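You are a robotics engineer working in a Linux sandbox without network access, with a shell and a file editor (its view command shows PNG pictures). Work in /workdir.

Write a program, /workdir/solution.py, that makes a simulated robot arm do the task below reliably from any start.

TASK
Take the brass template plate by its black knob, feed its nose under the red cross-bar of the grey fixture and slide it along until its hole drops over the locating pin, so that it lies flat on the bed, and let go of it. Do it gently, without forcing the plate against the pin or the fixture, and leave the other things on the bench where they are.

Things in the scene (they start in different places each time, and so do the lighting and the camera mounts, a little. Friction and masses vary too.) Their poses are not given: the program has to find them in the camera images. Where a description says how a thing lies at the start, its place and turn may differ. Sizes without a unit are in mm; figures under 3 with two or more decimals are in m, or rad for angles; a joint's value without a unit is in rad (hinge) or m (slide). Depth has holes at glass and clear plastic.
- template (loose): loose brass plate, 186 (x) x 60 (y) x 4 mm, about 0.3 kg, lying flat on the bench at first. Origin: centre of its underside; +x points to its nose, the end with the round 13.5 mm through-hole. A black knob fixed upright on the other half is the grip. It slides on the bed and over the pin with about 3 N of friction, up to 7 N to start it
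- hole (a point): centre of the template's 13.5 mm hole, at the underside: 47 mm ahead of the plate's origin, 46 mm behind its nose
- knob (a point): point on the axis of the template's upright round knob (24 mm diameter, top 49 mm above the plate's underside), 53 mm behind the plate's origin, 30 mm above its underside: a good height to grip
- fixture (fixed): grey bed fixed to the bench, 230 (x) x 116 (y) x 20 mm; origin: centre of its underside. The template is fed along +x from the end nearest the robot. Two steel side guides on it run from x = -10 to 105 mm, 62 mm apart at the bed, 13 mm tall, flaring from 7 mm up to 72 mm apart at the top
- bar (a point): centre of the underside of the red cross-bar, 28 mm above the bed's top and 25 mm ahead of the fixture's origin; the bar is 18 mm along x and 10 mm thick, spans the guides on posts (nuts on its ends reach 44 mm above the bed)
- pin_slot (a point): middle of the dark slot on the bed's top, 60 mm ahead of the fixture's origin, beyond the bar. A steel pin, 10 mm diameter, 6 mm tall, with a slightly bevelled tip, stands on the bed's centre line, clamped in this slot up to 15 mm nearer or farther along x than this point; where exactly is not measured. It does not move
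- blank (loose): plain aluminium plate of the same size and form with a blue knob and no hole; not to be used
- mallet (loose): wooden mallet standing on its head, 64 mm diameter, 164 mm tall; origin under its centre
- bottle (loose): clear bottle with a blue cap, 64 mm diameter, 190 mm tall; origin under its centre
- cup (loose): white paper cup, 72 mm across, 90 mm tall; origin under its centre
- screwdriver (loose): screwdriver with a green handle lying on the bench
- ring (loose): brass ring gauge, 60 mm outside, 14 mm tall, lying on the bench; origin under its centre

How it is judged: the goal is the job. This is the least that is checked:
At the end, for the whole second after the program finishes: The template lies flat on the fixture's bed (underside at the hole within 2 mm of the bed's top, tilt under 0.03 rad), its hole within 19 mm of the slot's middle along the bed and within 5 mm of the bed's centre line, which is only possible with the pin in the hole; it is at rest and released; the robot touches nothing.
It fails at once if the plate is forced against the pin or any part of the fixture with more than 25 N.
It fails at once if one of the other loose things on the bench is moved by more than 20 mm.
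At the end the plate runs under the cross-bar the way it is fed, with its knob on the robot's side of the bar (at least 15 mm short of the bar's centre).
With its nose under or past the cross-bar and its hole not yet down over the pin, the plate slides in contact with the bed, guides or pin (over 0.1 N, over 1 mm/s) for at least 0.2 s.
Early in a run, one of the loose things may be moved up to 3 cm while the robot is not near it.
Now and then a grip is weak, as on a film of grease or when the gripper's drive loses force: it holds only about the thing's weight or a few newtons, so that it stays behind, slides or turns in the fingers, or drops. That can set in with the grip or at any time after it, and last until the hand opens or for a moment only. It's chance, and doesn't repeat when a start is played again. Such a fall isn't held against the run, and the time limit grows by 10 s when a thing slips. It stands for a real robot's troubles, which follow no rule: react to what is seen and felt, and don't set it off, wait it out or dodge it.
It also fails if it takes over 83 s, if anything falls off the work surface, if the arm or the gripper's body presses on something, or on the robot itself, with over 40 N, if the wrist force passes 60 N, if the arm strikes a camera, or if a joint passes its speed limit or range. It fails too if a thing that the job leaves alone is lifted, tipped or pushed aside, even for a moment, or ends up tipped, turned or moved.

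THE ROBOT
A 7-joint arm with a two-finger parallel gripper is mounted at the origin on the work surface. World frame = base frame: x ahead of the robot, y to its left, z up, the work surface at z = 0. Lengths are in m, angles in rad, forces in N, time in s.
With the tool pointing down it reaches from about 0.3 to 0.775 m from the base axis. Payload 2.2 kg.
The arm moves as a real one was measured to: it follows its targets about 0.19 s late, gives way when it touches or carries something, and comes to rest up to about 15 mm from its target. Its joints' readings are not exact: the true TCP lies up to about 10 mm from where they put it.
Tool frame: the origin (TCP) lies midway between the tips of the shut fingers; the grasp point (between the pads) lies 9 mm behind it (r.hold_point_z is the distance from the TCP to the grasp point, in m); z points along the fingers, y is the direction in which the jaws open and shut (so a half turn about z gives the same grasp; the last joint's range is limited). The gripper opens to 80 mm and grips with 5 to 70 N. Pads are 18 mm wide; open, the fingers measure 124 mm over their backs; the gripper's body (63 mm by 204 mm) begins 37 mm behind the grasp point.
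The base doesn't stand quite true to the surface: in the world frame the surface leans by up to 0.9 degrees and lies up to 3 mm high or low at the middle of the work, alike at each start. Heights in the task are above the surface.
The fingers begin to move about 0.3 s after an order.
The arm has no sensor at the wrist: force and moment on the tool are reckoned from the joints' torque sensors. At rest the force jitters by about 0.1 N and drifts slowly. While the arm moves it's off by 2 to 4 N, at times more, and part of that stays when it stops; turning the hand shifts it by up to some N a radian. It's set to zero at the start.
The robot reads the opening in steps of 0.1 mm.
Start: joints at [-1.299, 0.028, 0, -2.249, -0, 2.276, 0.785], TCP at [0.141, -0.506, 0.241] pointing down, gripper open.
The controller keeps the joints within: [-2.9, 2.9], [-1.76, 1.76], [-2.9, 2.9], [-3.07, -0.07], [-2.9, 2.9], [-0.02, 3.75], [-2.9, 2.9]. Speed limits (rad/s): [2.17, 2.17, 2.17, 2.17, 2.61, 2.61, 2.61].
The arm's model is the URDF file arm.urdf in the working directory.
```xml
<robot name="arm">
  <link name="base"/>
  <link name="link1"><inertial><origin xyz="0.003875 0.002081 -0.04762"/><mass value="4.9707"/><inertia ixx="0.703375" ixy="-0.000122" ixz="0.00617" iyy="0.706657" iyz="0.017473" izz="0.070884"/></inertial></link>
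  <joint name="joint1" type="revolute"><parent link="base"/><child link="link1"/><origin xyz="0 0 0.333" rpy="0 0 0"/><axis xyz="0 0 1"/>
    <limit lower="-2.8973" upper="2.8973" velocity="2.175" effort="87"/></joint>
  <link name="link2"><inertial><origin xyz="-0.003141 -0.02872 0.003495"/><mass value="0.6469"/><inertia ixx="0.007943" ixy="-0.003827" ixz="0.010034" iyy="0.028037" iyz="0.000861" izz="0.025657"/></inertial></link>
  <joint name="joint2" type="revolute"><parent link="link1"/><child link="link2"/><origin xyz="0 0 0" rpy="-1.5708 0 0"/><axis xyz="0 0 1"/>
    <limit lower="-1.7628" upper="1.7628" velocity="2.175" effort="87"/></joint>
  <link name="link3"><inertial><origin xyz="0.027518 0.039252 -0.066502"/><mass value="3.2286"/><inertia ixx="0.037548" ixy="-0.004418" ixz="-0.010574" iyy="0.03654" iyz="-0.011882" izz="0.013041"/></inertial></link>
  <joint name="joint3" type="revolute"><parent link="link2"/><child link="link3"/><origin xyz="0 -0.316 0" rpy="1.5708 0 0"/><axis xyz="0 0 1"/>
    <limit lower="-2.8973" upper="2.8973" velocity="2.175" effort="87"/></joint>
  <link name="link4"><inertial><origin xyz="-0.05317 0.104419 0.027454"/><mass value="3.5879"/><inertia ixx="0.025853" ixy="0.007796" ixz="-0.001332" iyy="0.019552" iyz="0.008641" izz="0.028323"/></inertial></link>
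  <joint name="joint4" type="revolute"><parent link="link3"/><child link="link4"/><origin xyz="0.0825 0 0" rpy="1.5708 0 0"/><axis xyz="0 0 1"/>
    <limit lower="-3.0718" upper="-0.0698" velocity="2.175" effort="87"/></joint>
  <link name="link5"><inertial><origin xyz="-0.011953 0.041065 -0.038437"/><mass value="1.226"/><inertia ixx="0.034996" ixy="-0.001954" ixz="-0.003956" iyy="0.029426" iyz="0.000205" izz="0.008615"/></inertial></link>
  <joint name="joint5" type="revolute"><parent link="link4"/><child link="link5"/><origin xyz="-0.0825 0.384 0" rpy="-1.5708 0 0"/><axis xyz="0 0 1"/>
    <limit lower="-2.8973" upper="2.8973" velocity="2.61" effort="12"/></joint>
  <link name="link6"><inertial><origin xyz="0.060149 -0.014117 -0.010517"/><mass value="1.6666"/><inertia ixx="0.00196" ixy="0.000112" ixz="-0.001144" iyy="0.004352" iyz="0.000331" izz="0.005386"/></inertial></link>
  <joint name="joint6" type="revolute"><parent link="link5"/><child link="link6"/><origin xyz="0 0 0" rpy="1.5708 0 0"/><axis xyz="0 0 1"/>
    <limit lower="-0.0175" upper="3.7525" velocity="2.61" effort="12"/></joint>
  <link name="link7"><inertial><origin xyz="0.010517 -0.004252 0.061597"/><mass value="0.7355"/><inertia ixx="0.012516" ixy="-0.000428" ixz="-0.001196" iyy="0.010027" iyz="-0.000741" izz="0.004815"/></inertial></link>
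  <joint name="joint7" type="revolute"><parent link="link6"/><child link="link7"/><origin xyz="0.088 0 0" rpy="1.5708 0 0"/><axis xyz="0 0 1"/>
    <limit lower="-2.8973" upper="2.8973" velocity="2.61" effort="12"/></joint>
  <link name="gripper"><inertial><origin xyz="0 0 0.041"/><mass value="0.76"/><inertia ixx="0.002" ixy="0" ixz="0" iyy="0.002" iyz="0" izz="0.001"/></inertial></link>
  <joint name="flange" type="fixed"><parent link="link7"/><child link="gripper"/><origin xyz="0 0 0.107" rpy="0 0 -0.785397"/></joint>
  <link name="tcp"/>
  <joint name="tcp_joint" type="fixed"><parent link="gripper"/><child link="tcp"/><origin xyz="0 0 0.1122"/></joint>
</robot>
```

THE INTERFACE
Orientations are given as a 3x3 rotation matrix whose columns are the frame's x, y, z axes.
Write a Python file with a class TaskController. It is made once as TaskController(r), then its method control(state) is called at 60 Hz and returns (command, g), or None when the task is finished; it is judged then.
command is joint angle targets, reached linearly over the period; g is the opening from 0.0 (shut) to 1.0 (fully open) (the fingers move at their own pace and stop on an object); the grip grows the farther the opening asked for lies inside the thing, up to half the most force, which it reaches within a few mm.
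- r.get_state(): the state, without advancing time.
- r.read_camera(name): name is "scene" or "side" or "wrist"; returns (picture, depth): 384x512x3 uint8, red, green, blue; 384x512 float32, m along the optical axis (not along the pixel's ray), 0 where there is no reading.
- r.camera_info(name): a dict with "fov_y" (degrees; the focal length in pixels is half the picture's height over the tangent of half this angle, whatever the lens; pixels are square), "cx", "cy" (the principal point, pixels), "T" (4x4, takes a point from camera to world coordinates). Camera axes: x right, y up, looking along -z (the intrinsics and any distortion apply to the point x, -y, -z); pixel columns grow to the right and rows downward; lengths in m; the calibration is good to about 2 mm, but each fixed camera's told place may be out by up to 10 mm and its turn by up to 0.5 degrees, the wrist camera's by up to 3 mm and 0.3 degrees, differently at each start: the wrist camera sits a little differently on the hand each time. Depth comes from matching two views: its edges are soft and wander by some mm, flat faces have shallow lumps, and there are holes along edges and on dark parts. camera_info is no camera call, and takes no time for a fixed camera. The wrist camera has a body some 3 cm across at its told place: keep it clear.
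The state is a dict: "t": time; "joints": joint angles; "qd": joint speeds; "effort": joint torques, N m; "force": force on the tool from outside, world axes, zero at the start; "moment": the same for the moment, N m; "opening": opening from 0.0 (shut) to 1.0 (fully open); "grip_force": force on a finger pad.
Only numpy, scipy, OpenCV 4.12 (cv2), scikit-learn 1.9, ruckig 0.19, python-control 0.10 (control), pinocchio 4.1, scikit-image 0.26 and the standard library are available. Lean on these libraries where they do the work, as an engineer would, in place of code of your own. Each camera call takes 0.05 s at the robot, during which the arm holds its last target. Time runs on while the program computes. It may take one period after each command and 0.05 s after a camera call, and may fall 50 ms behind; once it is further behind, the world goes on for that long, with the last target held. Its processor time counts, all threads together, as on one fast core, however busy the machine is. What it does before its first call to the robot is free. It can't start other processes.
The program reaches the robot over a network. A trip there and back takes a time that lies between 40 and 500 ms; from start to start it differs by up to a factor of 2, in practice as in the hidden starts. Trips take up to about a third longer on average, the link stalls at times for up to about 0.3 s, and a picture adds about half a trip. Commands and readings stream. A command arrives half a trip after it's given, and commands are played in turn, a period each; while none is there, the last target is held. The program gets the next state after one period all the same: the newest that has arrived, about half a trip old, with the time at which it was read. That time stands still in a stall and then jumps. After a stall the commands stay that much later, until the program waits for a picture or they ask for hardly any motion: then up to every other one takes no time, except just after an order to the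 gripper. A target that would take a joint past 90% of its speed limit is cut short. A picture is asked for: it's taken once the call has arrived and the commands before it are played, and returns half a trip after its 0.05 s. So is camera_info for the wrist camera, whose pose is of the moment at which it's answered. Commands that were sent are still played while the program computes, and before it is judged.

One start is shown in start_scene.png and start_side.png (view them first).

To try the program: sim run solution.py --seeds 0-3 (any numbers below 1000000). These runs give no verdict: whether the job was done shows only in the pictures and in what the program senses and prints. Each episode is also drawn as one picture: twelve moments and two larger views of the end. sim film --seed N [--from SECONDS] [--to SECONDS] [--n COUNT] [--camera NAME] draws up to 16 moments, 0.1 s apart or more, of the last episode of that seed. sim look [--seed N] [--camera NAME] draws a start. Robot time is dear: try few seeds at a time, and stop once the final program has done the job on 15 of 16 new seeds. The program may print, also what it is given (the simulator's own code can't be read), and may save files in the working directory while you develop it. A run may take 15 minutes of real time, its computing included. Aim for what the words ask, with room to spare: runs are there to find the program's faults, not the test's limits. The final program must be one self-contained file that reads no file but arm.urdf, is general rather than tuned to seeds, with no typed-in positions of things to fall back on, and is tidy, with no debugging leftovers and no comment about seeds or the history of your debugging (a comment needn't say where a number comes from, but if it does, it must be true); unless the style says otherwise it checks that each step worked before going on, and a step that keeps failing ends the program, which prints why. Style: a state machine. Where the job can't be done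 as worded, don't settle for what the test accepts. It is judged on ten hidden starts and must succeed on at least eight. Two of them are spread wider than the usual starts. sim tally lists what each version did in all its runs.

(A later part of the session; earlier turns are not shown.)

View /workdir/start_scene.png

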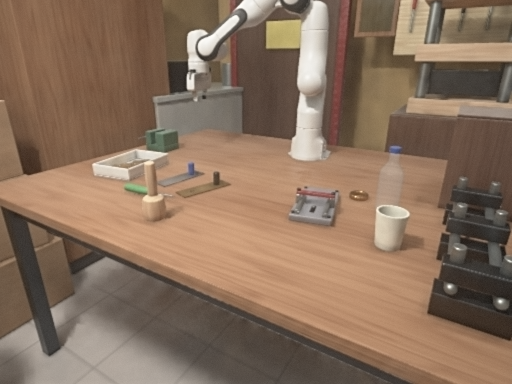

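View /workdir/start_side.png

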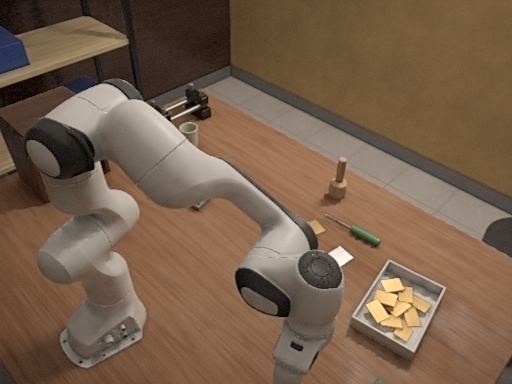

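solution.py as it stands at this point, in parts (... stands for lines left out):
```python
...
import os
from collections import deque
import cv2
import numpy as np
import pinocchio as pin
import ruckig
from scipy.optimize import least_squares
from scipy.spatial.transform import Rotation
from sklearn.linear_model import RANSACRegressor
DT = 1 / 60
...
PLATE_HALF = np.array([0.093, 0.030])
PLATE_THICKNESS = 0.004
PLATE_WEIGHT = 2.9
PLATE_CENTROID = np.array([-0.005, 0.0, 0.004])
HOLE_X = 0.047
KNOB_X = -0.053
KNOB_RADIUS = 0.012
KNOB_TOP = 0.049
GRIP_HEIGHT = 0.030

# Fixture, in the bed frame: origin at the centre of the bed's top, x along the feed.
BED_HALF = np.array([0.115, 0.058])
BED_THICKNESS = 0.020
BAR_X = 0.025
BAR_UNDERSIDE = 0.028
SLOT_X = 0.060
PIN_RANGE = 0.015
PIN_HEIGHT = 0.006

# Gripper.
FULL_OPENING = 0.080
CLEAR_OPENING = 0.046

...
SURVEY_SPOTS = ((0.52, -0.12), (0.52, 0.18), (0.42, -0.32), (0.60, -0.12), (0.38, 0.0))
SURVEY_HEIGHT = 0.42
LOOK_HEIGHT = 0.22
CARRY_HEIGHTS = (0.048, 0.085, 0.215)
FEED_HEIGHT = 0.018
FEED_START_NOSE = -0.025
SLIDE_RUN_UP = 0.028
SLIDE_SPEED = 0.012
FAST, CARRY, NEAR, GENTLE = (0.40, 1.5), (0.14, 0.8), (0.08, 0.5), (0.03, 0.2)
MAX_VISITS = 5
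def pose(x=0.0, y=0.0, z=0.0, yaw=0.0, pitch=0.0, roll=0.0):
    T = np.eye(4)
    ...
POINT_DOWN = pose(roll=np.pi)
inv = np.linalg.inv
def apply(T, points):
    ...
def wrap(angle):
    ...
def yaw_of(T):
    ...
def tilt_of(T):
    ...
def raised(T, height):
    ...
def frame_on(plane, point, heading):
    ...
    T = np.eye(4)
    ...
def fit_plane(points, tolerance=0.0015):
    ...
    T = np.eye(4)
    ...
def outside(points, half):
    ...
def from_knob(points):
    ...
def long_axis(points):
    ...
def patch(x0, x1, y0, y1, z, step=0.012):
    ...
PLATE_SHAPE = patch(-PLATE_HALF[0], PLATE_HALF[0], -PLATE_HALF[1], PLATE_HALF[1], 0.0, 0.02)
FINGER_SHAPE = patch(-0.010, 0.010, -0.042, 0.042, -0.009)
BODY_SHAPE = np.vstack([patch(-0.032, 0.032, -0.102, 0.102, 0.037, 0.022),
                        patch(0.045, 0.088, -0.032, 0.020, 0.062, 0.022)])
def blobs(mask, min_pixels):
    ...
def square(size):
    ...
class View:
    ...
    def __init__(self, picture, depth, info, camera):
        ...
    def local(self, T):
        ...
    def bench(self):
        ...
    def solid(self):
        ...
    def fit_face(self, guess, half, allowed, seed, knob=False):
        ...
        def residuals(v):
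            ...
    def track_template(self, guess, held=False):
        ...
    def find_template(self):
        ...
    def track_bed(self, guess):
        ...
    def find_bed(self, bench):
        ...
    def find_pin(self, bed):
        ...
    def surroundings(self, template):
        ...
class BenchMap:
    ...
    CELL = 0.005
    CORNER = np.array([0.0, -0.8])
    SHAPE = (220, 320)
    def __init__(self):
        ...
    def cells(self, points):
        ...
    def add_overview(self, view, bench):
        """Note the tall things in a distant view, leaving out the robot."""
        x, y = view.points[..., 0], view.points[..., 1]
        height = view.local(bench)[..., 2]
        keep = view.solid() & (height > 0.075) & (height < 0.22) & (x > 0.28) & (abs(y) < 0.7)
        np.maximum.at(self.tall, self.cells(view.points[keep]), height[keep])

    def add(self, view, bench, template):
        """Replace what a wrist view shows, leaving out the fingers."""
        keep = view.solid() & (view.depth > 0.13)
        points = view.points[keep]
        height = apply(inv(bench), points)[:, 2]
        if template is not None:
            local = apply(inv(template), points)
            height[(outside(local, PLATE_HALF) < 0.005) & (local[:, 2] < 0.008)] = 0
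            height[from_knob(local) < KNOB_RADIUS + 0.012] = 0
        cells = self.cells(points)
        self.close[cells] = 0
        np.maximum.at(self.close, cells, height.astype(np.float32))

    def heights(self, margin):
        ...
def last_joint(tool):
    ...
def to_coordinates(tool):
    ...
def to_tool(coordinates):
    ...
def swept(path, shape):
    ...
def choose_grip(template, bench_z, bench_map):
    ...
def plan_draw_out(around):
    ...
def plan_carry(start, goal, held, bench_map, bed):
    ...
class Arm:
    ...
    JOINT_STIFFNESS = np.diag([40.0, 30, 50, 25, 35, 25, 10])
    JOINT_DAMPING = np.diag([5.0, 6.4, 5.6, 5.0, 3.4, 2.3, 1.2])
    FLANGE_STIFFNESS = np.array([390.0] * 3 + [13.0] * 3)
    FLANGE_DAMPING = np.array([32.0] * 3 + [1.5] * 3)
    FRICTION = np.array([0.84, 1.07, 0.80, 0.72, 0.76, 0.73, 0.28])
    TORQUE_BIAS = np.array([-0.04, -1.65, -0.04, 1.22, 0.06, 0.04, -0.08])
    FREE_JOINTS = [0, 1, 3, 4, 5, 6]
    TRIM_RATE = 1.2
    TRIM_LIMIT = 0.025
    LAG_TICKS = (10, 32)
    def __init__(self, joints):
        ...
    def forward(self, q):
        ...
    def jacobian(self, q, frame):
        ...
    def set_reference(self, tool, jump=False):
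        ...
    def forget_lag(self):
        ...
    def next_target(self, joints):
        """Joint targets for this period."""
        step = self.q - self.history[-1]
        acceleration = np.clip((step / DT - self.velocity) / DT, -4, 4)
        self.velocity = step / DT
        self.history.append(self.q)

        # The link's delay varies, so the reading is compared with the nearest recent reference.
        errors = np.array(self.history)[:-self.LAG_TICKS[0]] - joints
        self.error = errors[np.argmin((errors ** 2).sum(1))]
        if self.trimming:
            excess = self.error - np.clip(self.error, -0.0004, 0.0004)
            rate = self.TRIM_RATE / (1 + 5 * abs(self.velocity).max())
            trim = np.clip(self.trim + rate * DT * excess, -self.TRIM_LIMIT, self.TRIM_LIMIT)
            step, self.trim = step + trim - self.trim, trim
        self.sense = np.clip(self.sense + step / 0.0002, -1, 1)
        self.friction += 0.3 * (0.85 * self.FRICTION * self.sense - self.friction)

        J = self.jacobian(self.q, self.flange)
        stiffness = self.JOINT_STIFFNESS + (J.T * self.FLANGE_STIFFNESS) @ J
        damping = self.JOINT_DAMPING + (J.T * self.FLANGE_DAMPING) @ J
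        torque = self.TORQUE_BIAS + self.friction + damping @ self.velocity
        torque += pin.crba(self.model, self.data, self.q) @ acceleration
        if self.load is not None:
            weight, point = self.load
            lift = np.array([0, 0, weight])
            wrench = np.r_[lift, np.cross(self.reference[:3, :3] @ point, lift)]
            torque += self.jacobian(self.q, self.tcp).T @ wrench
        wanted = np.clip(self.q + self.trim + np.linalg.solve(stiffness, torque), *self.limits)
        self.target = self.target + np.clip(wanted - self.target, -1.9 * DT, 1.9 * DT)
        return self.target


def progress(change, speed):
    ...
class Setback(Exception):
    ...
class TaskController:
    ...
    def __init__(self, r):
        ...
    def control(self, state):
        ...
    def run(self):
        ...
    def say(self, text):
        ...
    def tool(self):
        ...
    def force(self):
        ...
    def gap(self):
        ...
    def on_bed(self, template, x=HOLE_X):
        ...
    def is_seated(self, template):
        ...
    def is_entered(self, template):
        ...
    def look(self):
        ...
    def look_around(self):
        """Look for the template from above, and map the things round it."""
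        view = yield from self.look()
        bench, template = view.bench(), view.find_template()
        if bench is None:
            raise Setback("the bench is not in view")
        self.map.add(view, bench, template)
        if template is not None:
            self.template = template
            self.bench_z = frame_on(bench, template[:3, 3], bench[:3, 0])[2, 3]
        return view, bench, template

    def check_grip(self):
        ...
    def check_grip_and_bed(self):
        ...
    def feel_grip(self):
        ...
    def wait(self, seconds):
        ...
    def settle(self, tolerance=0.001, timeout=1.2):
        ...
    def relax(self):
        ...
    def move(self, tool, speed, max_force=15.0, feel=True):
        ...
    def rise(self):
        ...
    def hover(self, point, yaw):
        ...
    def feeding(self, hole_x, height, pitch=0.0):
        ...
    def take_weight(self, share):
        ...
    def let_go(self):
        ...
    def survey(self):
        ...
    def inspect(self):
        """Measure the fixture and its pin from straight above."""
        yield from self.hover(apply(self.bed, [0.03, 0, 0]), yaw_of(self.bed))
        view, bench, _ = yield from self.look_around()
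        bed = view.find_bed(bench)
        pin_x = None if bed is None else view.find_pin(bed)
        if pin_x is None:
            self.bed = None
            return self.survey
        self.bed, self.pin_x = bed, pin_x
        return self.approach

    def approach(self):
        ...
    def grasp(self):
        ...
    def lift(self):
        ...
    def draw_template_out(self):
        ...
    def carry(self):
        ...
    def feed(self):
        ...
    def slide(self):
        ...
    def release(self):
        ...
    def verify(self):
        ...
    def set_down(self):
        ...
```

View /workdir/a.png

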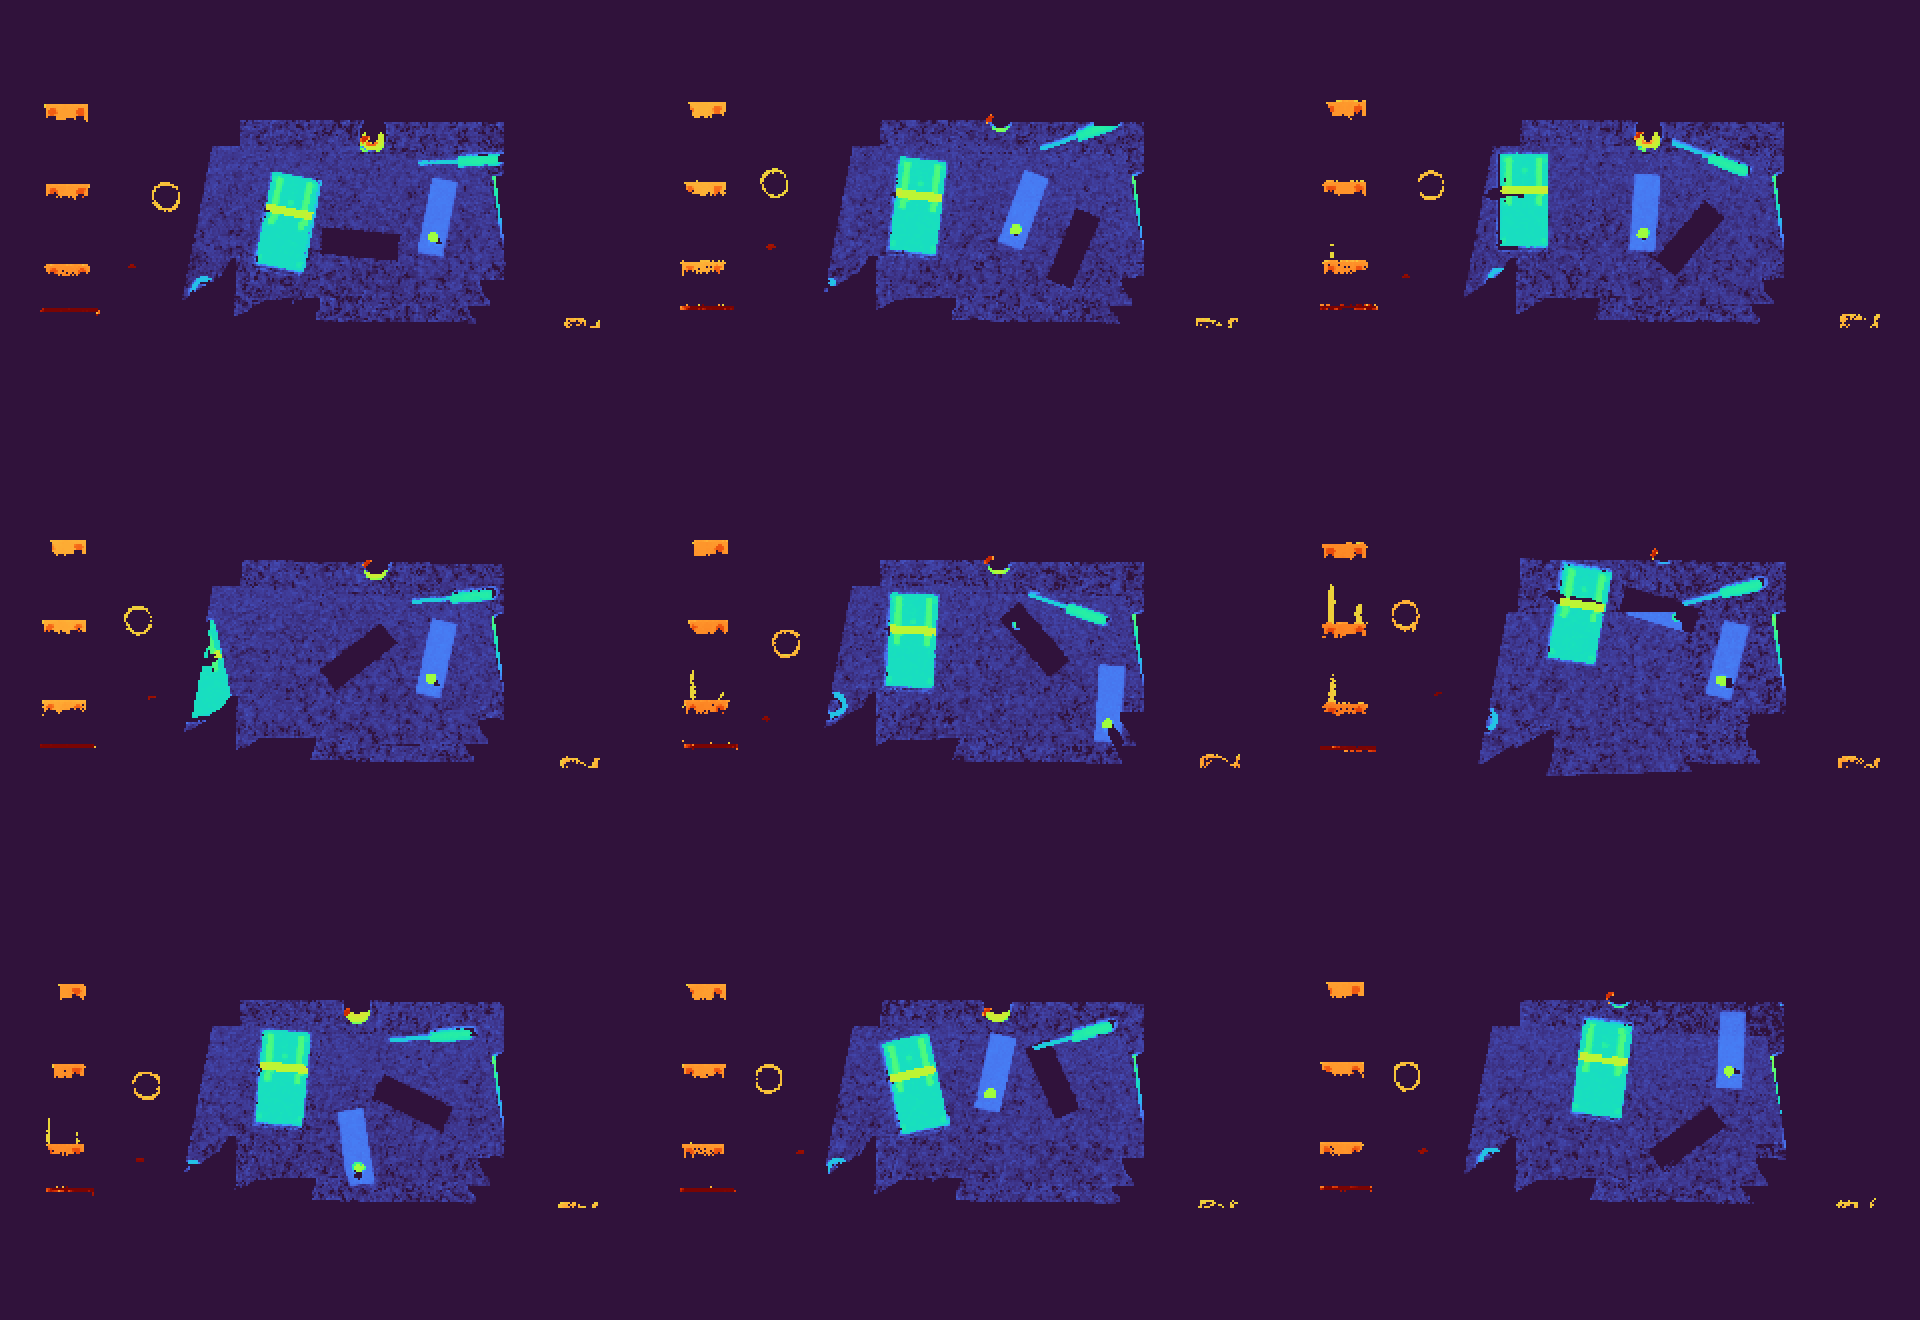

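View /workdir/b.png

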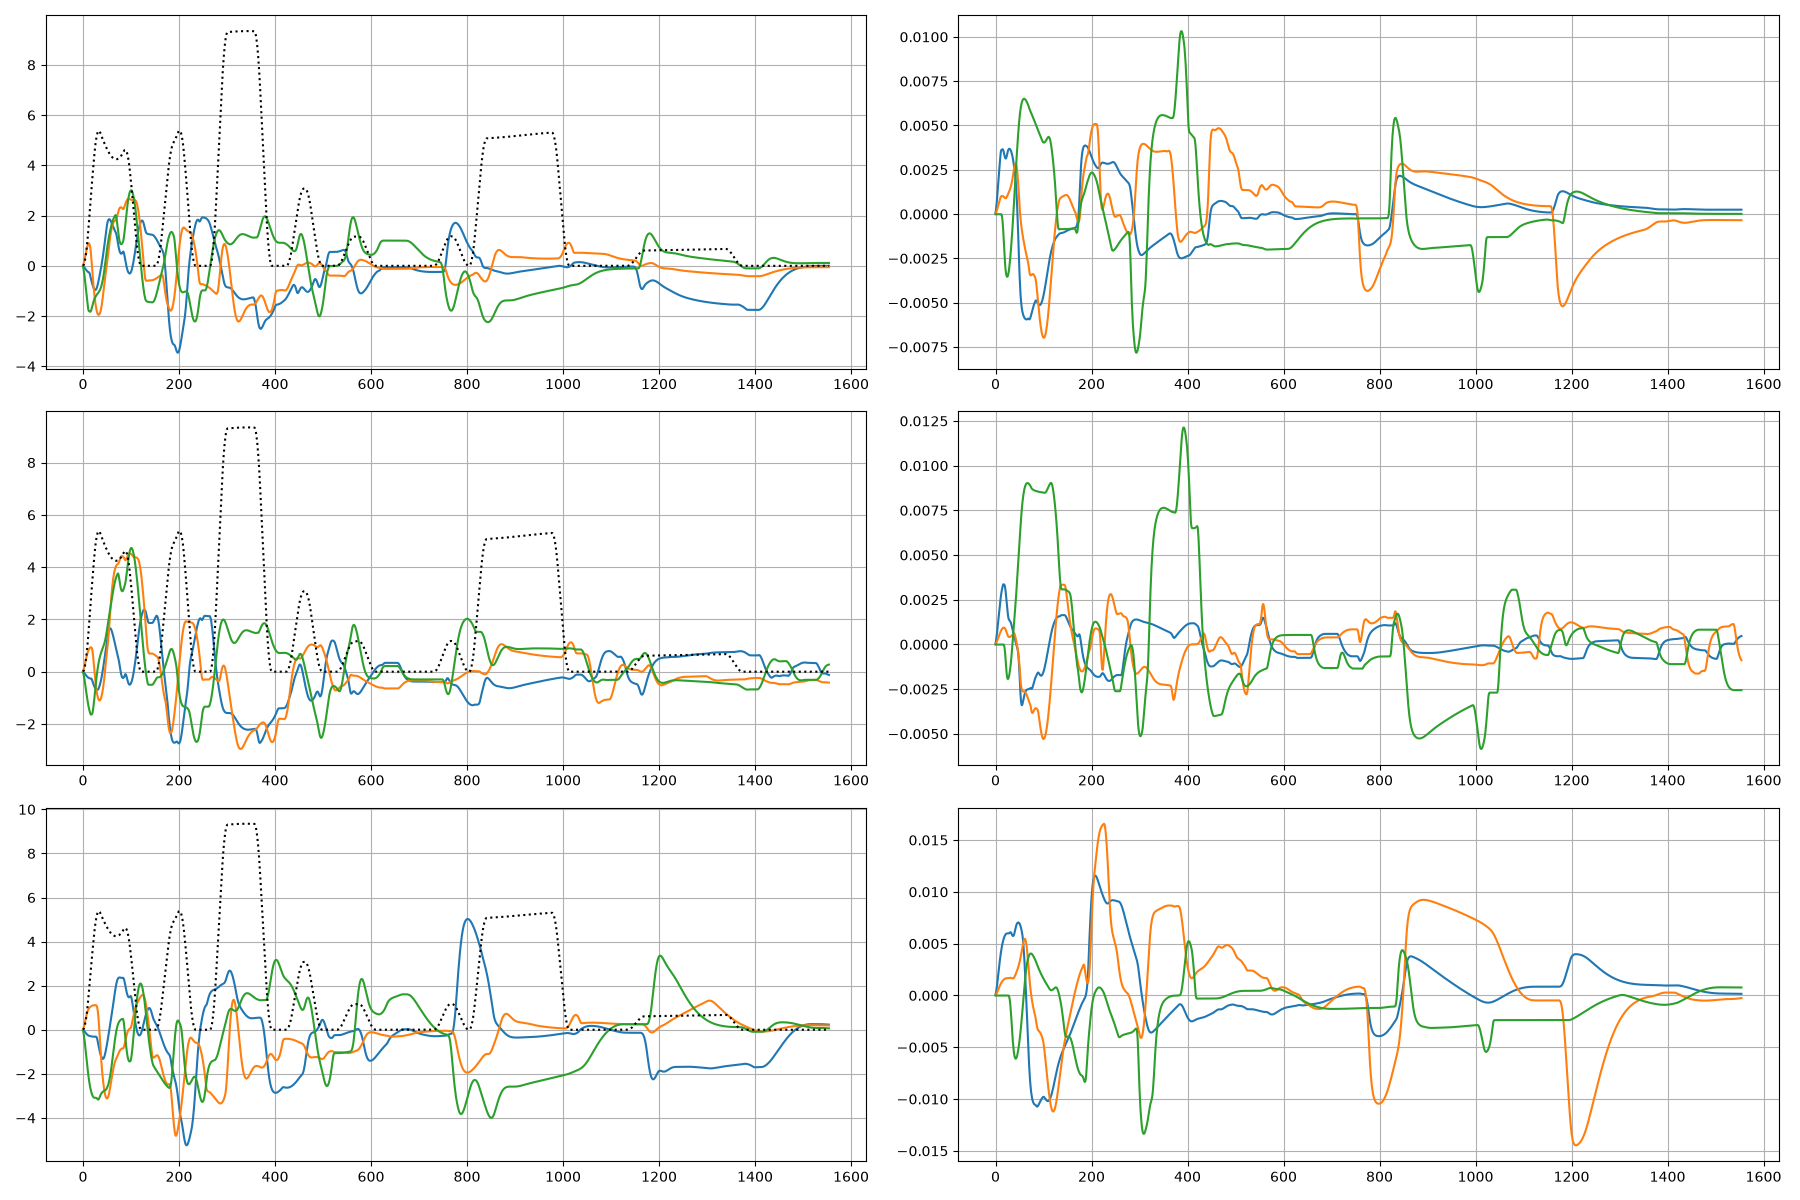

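```bash
cd /workdir; python - <<'EOF'
s=open('solution.py').read()
s=s.replace('''    def add(self, view, bench, template):''','''    def add_cross_bar(self, bed):
        """Note the bar for good: a later view may see the bed under it and not the bar."""
        points = apply(bed, patch(BAR_X - 0.009, BAR_X + 0.009, -BED_HALF[1], BED_HALF[1], 0, 0.003))
        np.maximum.at(self.tall, self.cells(points), BED_THICKNESS + BAR_NUTS)

    def add(self, view, bench, template):''')
s=s.replace("BAR_UNDERSIDE = 0.028\n","BAR_UNDERSIDE = 0.028\nBAR_NUTS = 0.044\n")
s=s.replace("        self.bed, self.pin_x = bed, pin_x\n","        self.bed, self.pin_x = bed, pin_x\n        self.map.add_cross_bar(bed)\n")
s=s.replace('''        self.map.add(view, bench, template)
        if template is not None:
            self.template = template
            self.bench_z = frame_on(bench, template[:3, 3], bench[:3, 0])[2, 3]
''','''        if template is not None:
            self.template = template
            self.bench_z = frame_on(bench, template[:3, 3], bench[:3, 0])[2, 3]
        self.map.add(view, bench, self.template)
''')
s=s.replace("0.85 * self.FRICTION","0.92 * self.FRICTION")
open('solution.py','w').write(s)
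EOF
cat > devtail.py <<'EOF'

import pickle
np.set_printoptions(precision=1,suppress=True,linewidth=170)
_Base=TaskController; _View=View; PICS=[]
class View(_View):
    def __init__(s,*a):
        PICS.append(a); super().__init__(*a)
def v6(T): return np.r_[T[:3,3],pin.rpy.matrixToRpy(T[:3,:3])]*1000
class TaskController(_Base):
    log=[]; name=''; marks=[]
    def say(s,t): s.name=t; super().say(t)
    def control(s,st):
        out=super().control(st)
        s.log.append((st,s.arm.reference,s.tool(),s.arm.target,s.arm.trim,s.name,s.bed,s.held,s.pin_x,s.opening))
        if out is None or st['t']>82 and len(s.log)%60==0:
            pickle.dump((s.log,PICS,s.marks),open('data/run_%d.pkl'%(int(PICS[0][0].sum())%100000),'wb'))
            if out is None: print('log',int(PICS[0][0].sum())%100000)
        return out
    def check_grip(s):
        try: return (yield from super().check_grip())
        finally:
            k=pose(KNOB_X,0,GRIP_HEIGHT); s.marks.append((len(PICS)-1,s.state['t'],s.template,s.bed))
            if VERBOSE: print('   %.1f slip'%s.state['t'],v6(inv(s.gripped@k)@s.held@k),'gap %.1f grip %.1f'%(s.gap()*1000,s.state['grip_force']),s.force())
    def check_grip_and_bed(s):
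        b=s.bed; yield from super().check_grip_and_bed()
        if VERBOSE: print('        bed d',v6(inv(b)@s.bed) if b is not s.bed else None,'hole',v6(s.on_bed(s.template)),'pin %.1f'%(s.pin_x*1000))
_pc=plan_carry
def plan_carry(a,b,*r):
    p=_pc(a,b,*r); print('   carry',a[:4]*1000,b[:4]*1000,p and (p[0],p[1][:4]*1000)); return p
_cg=choose_grip
def choose_grip(*a):
    t=_cg(*a); print('   turn',t,v6(a[0])); return t
EOF
cat > dev.sh <<'EOF'
#!/bin/bash
(cat solution.py; echo "VERBOSE=${V:-1}"; cat devtail.py; [ -n "$2" ] && cat $2) > dev.py; sim run dev.py --seeds $1
EOF
chmod +x dev.sh; ./dev.sh 1
```

```text
seed 1: ran (11.99 s, 0.17 s of it while the program computed)
  peaks (forces smoothed over 0.04 s; joint_speed as a share of its limit): {'wrist_N': 1.6, 'joint_speed': 0.56}
  printed:
    [  0.1 s] survey
    [ 10.6 s] giving up: found no template with its knob up
    log 71856
seed 1 drawn, picture: /workdir/pics/film_13_1.png
1 run
```

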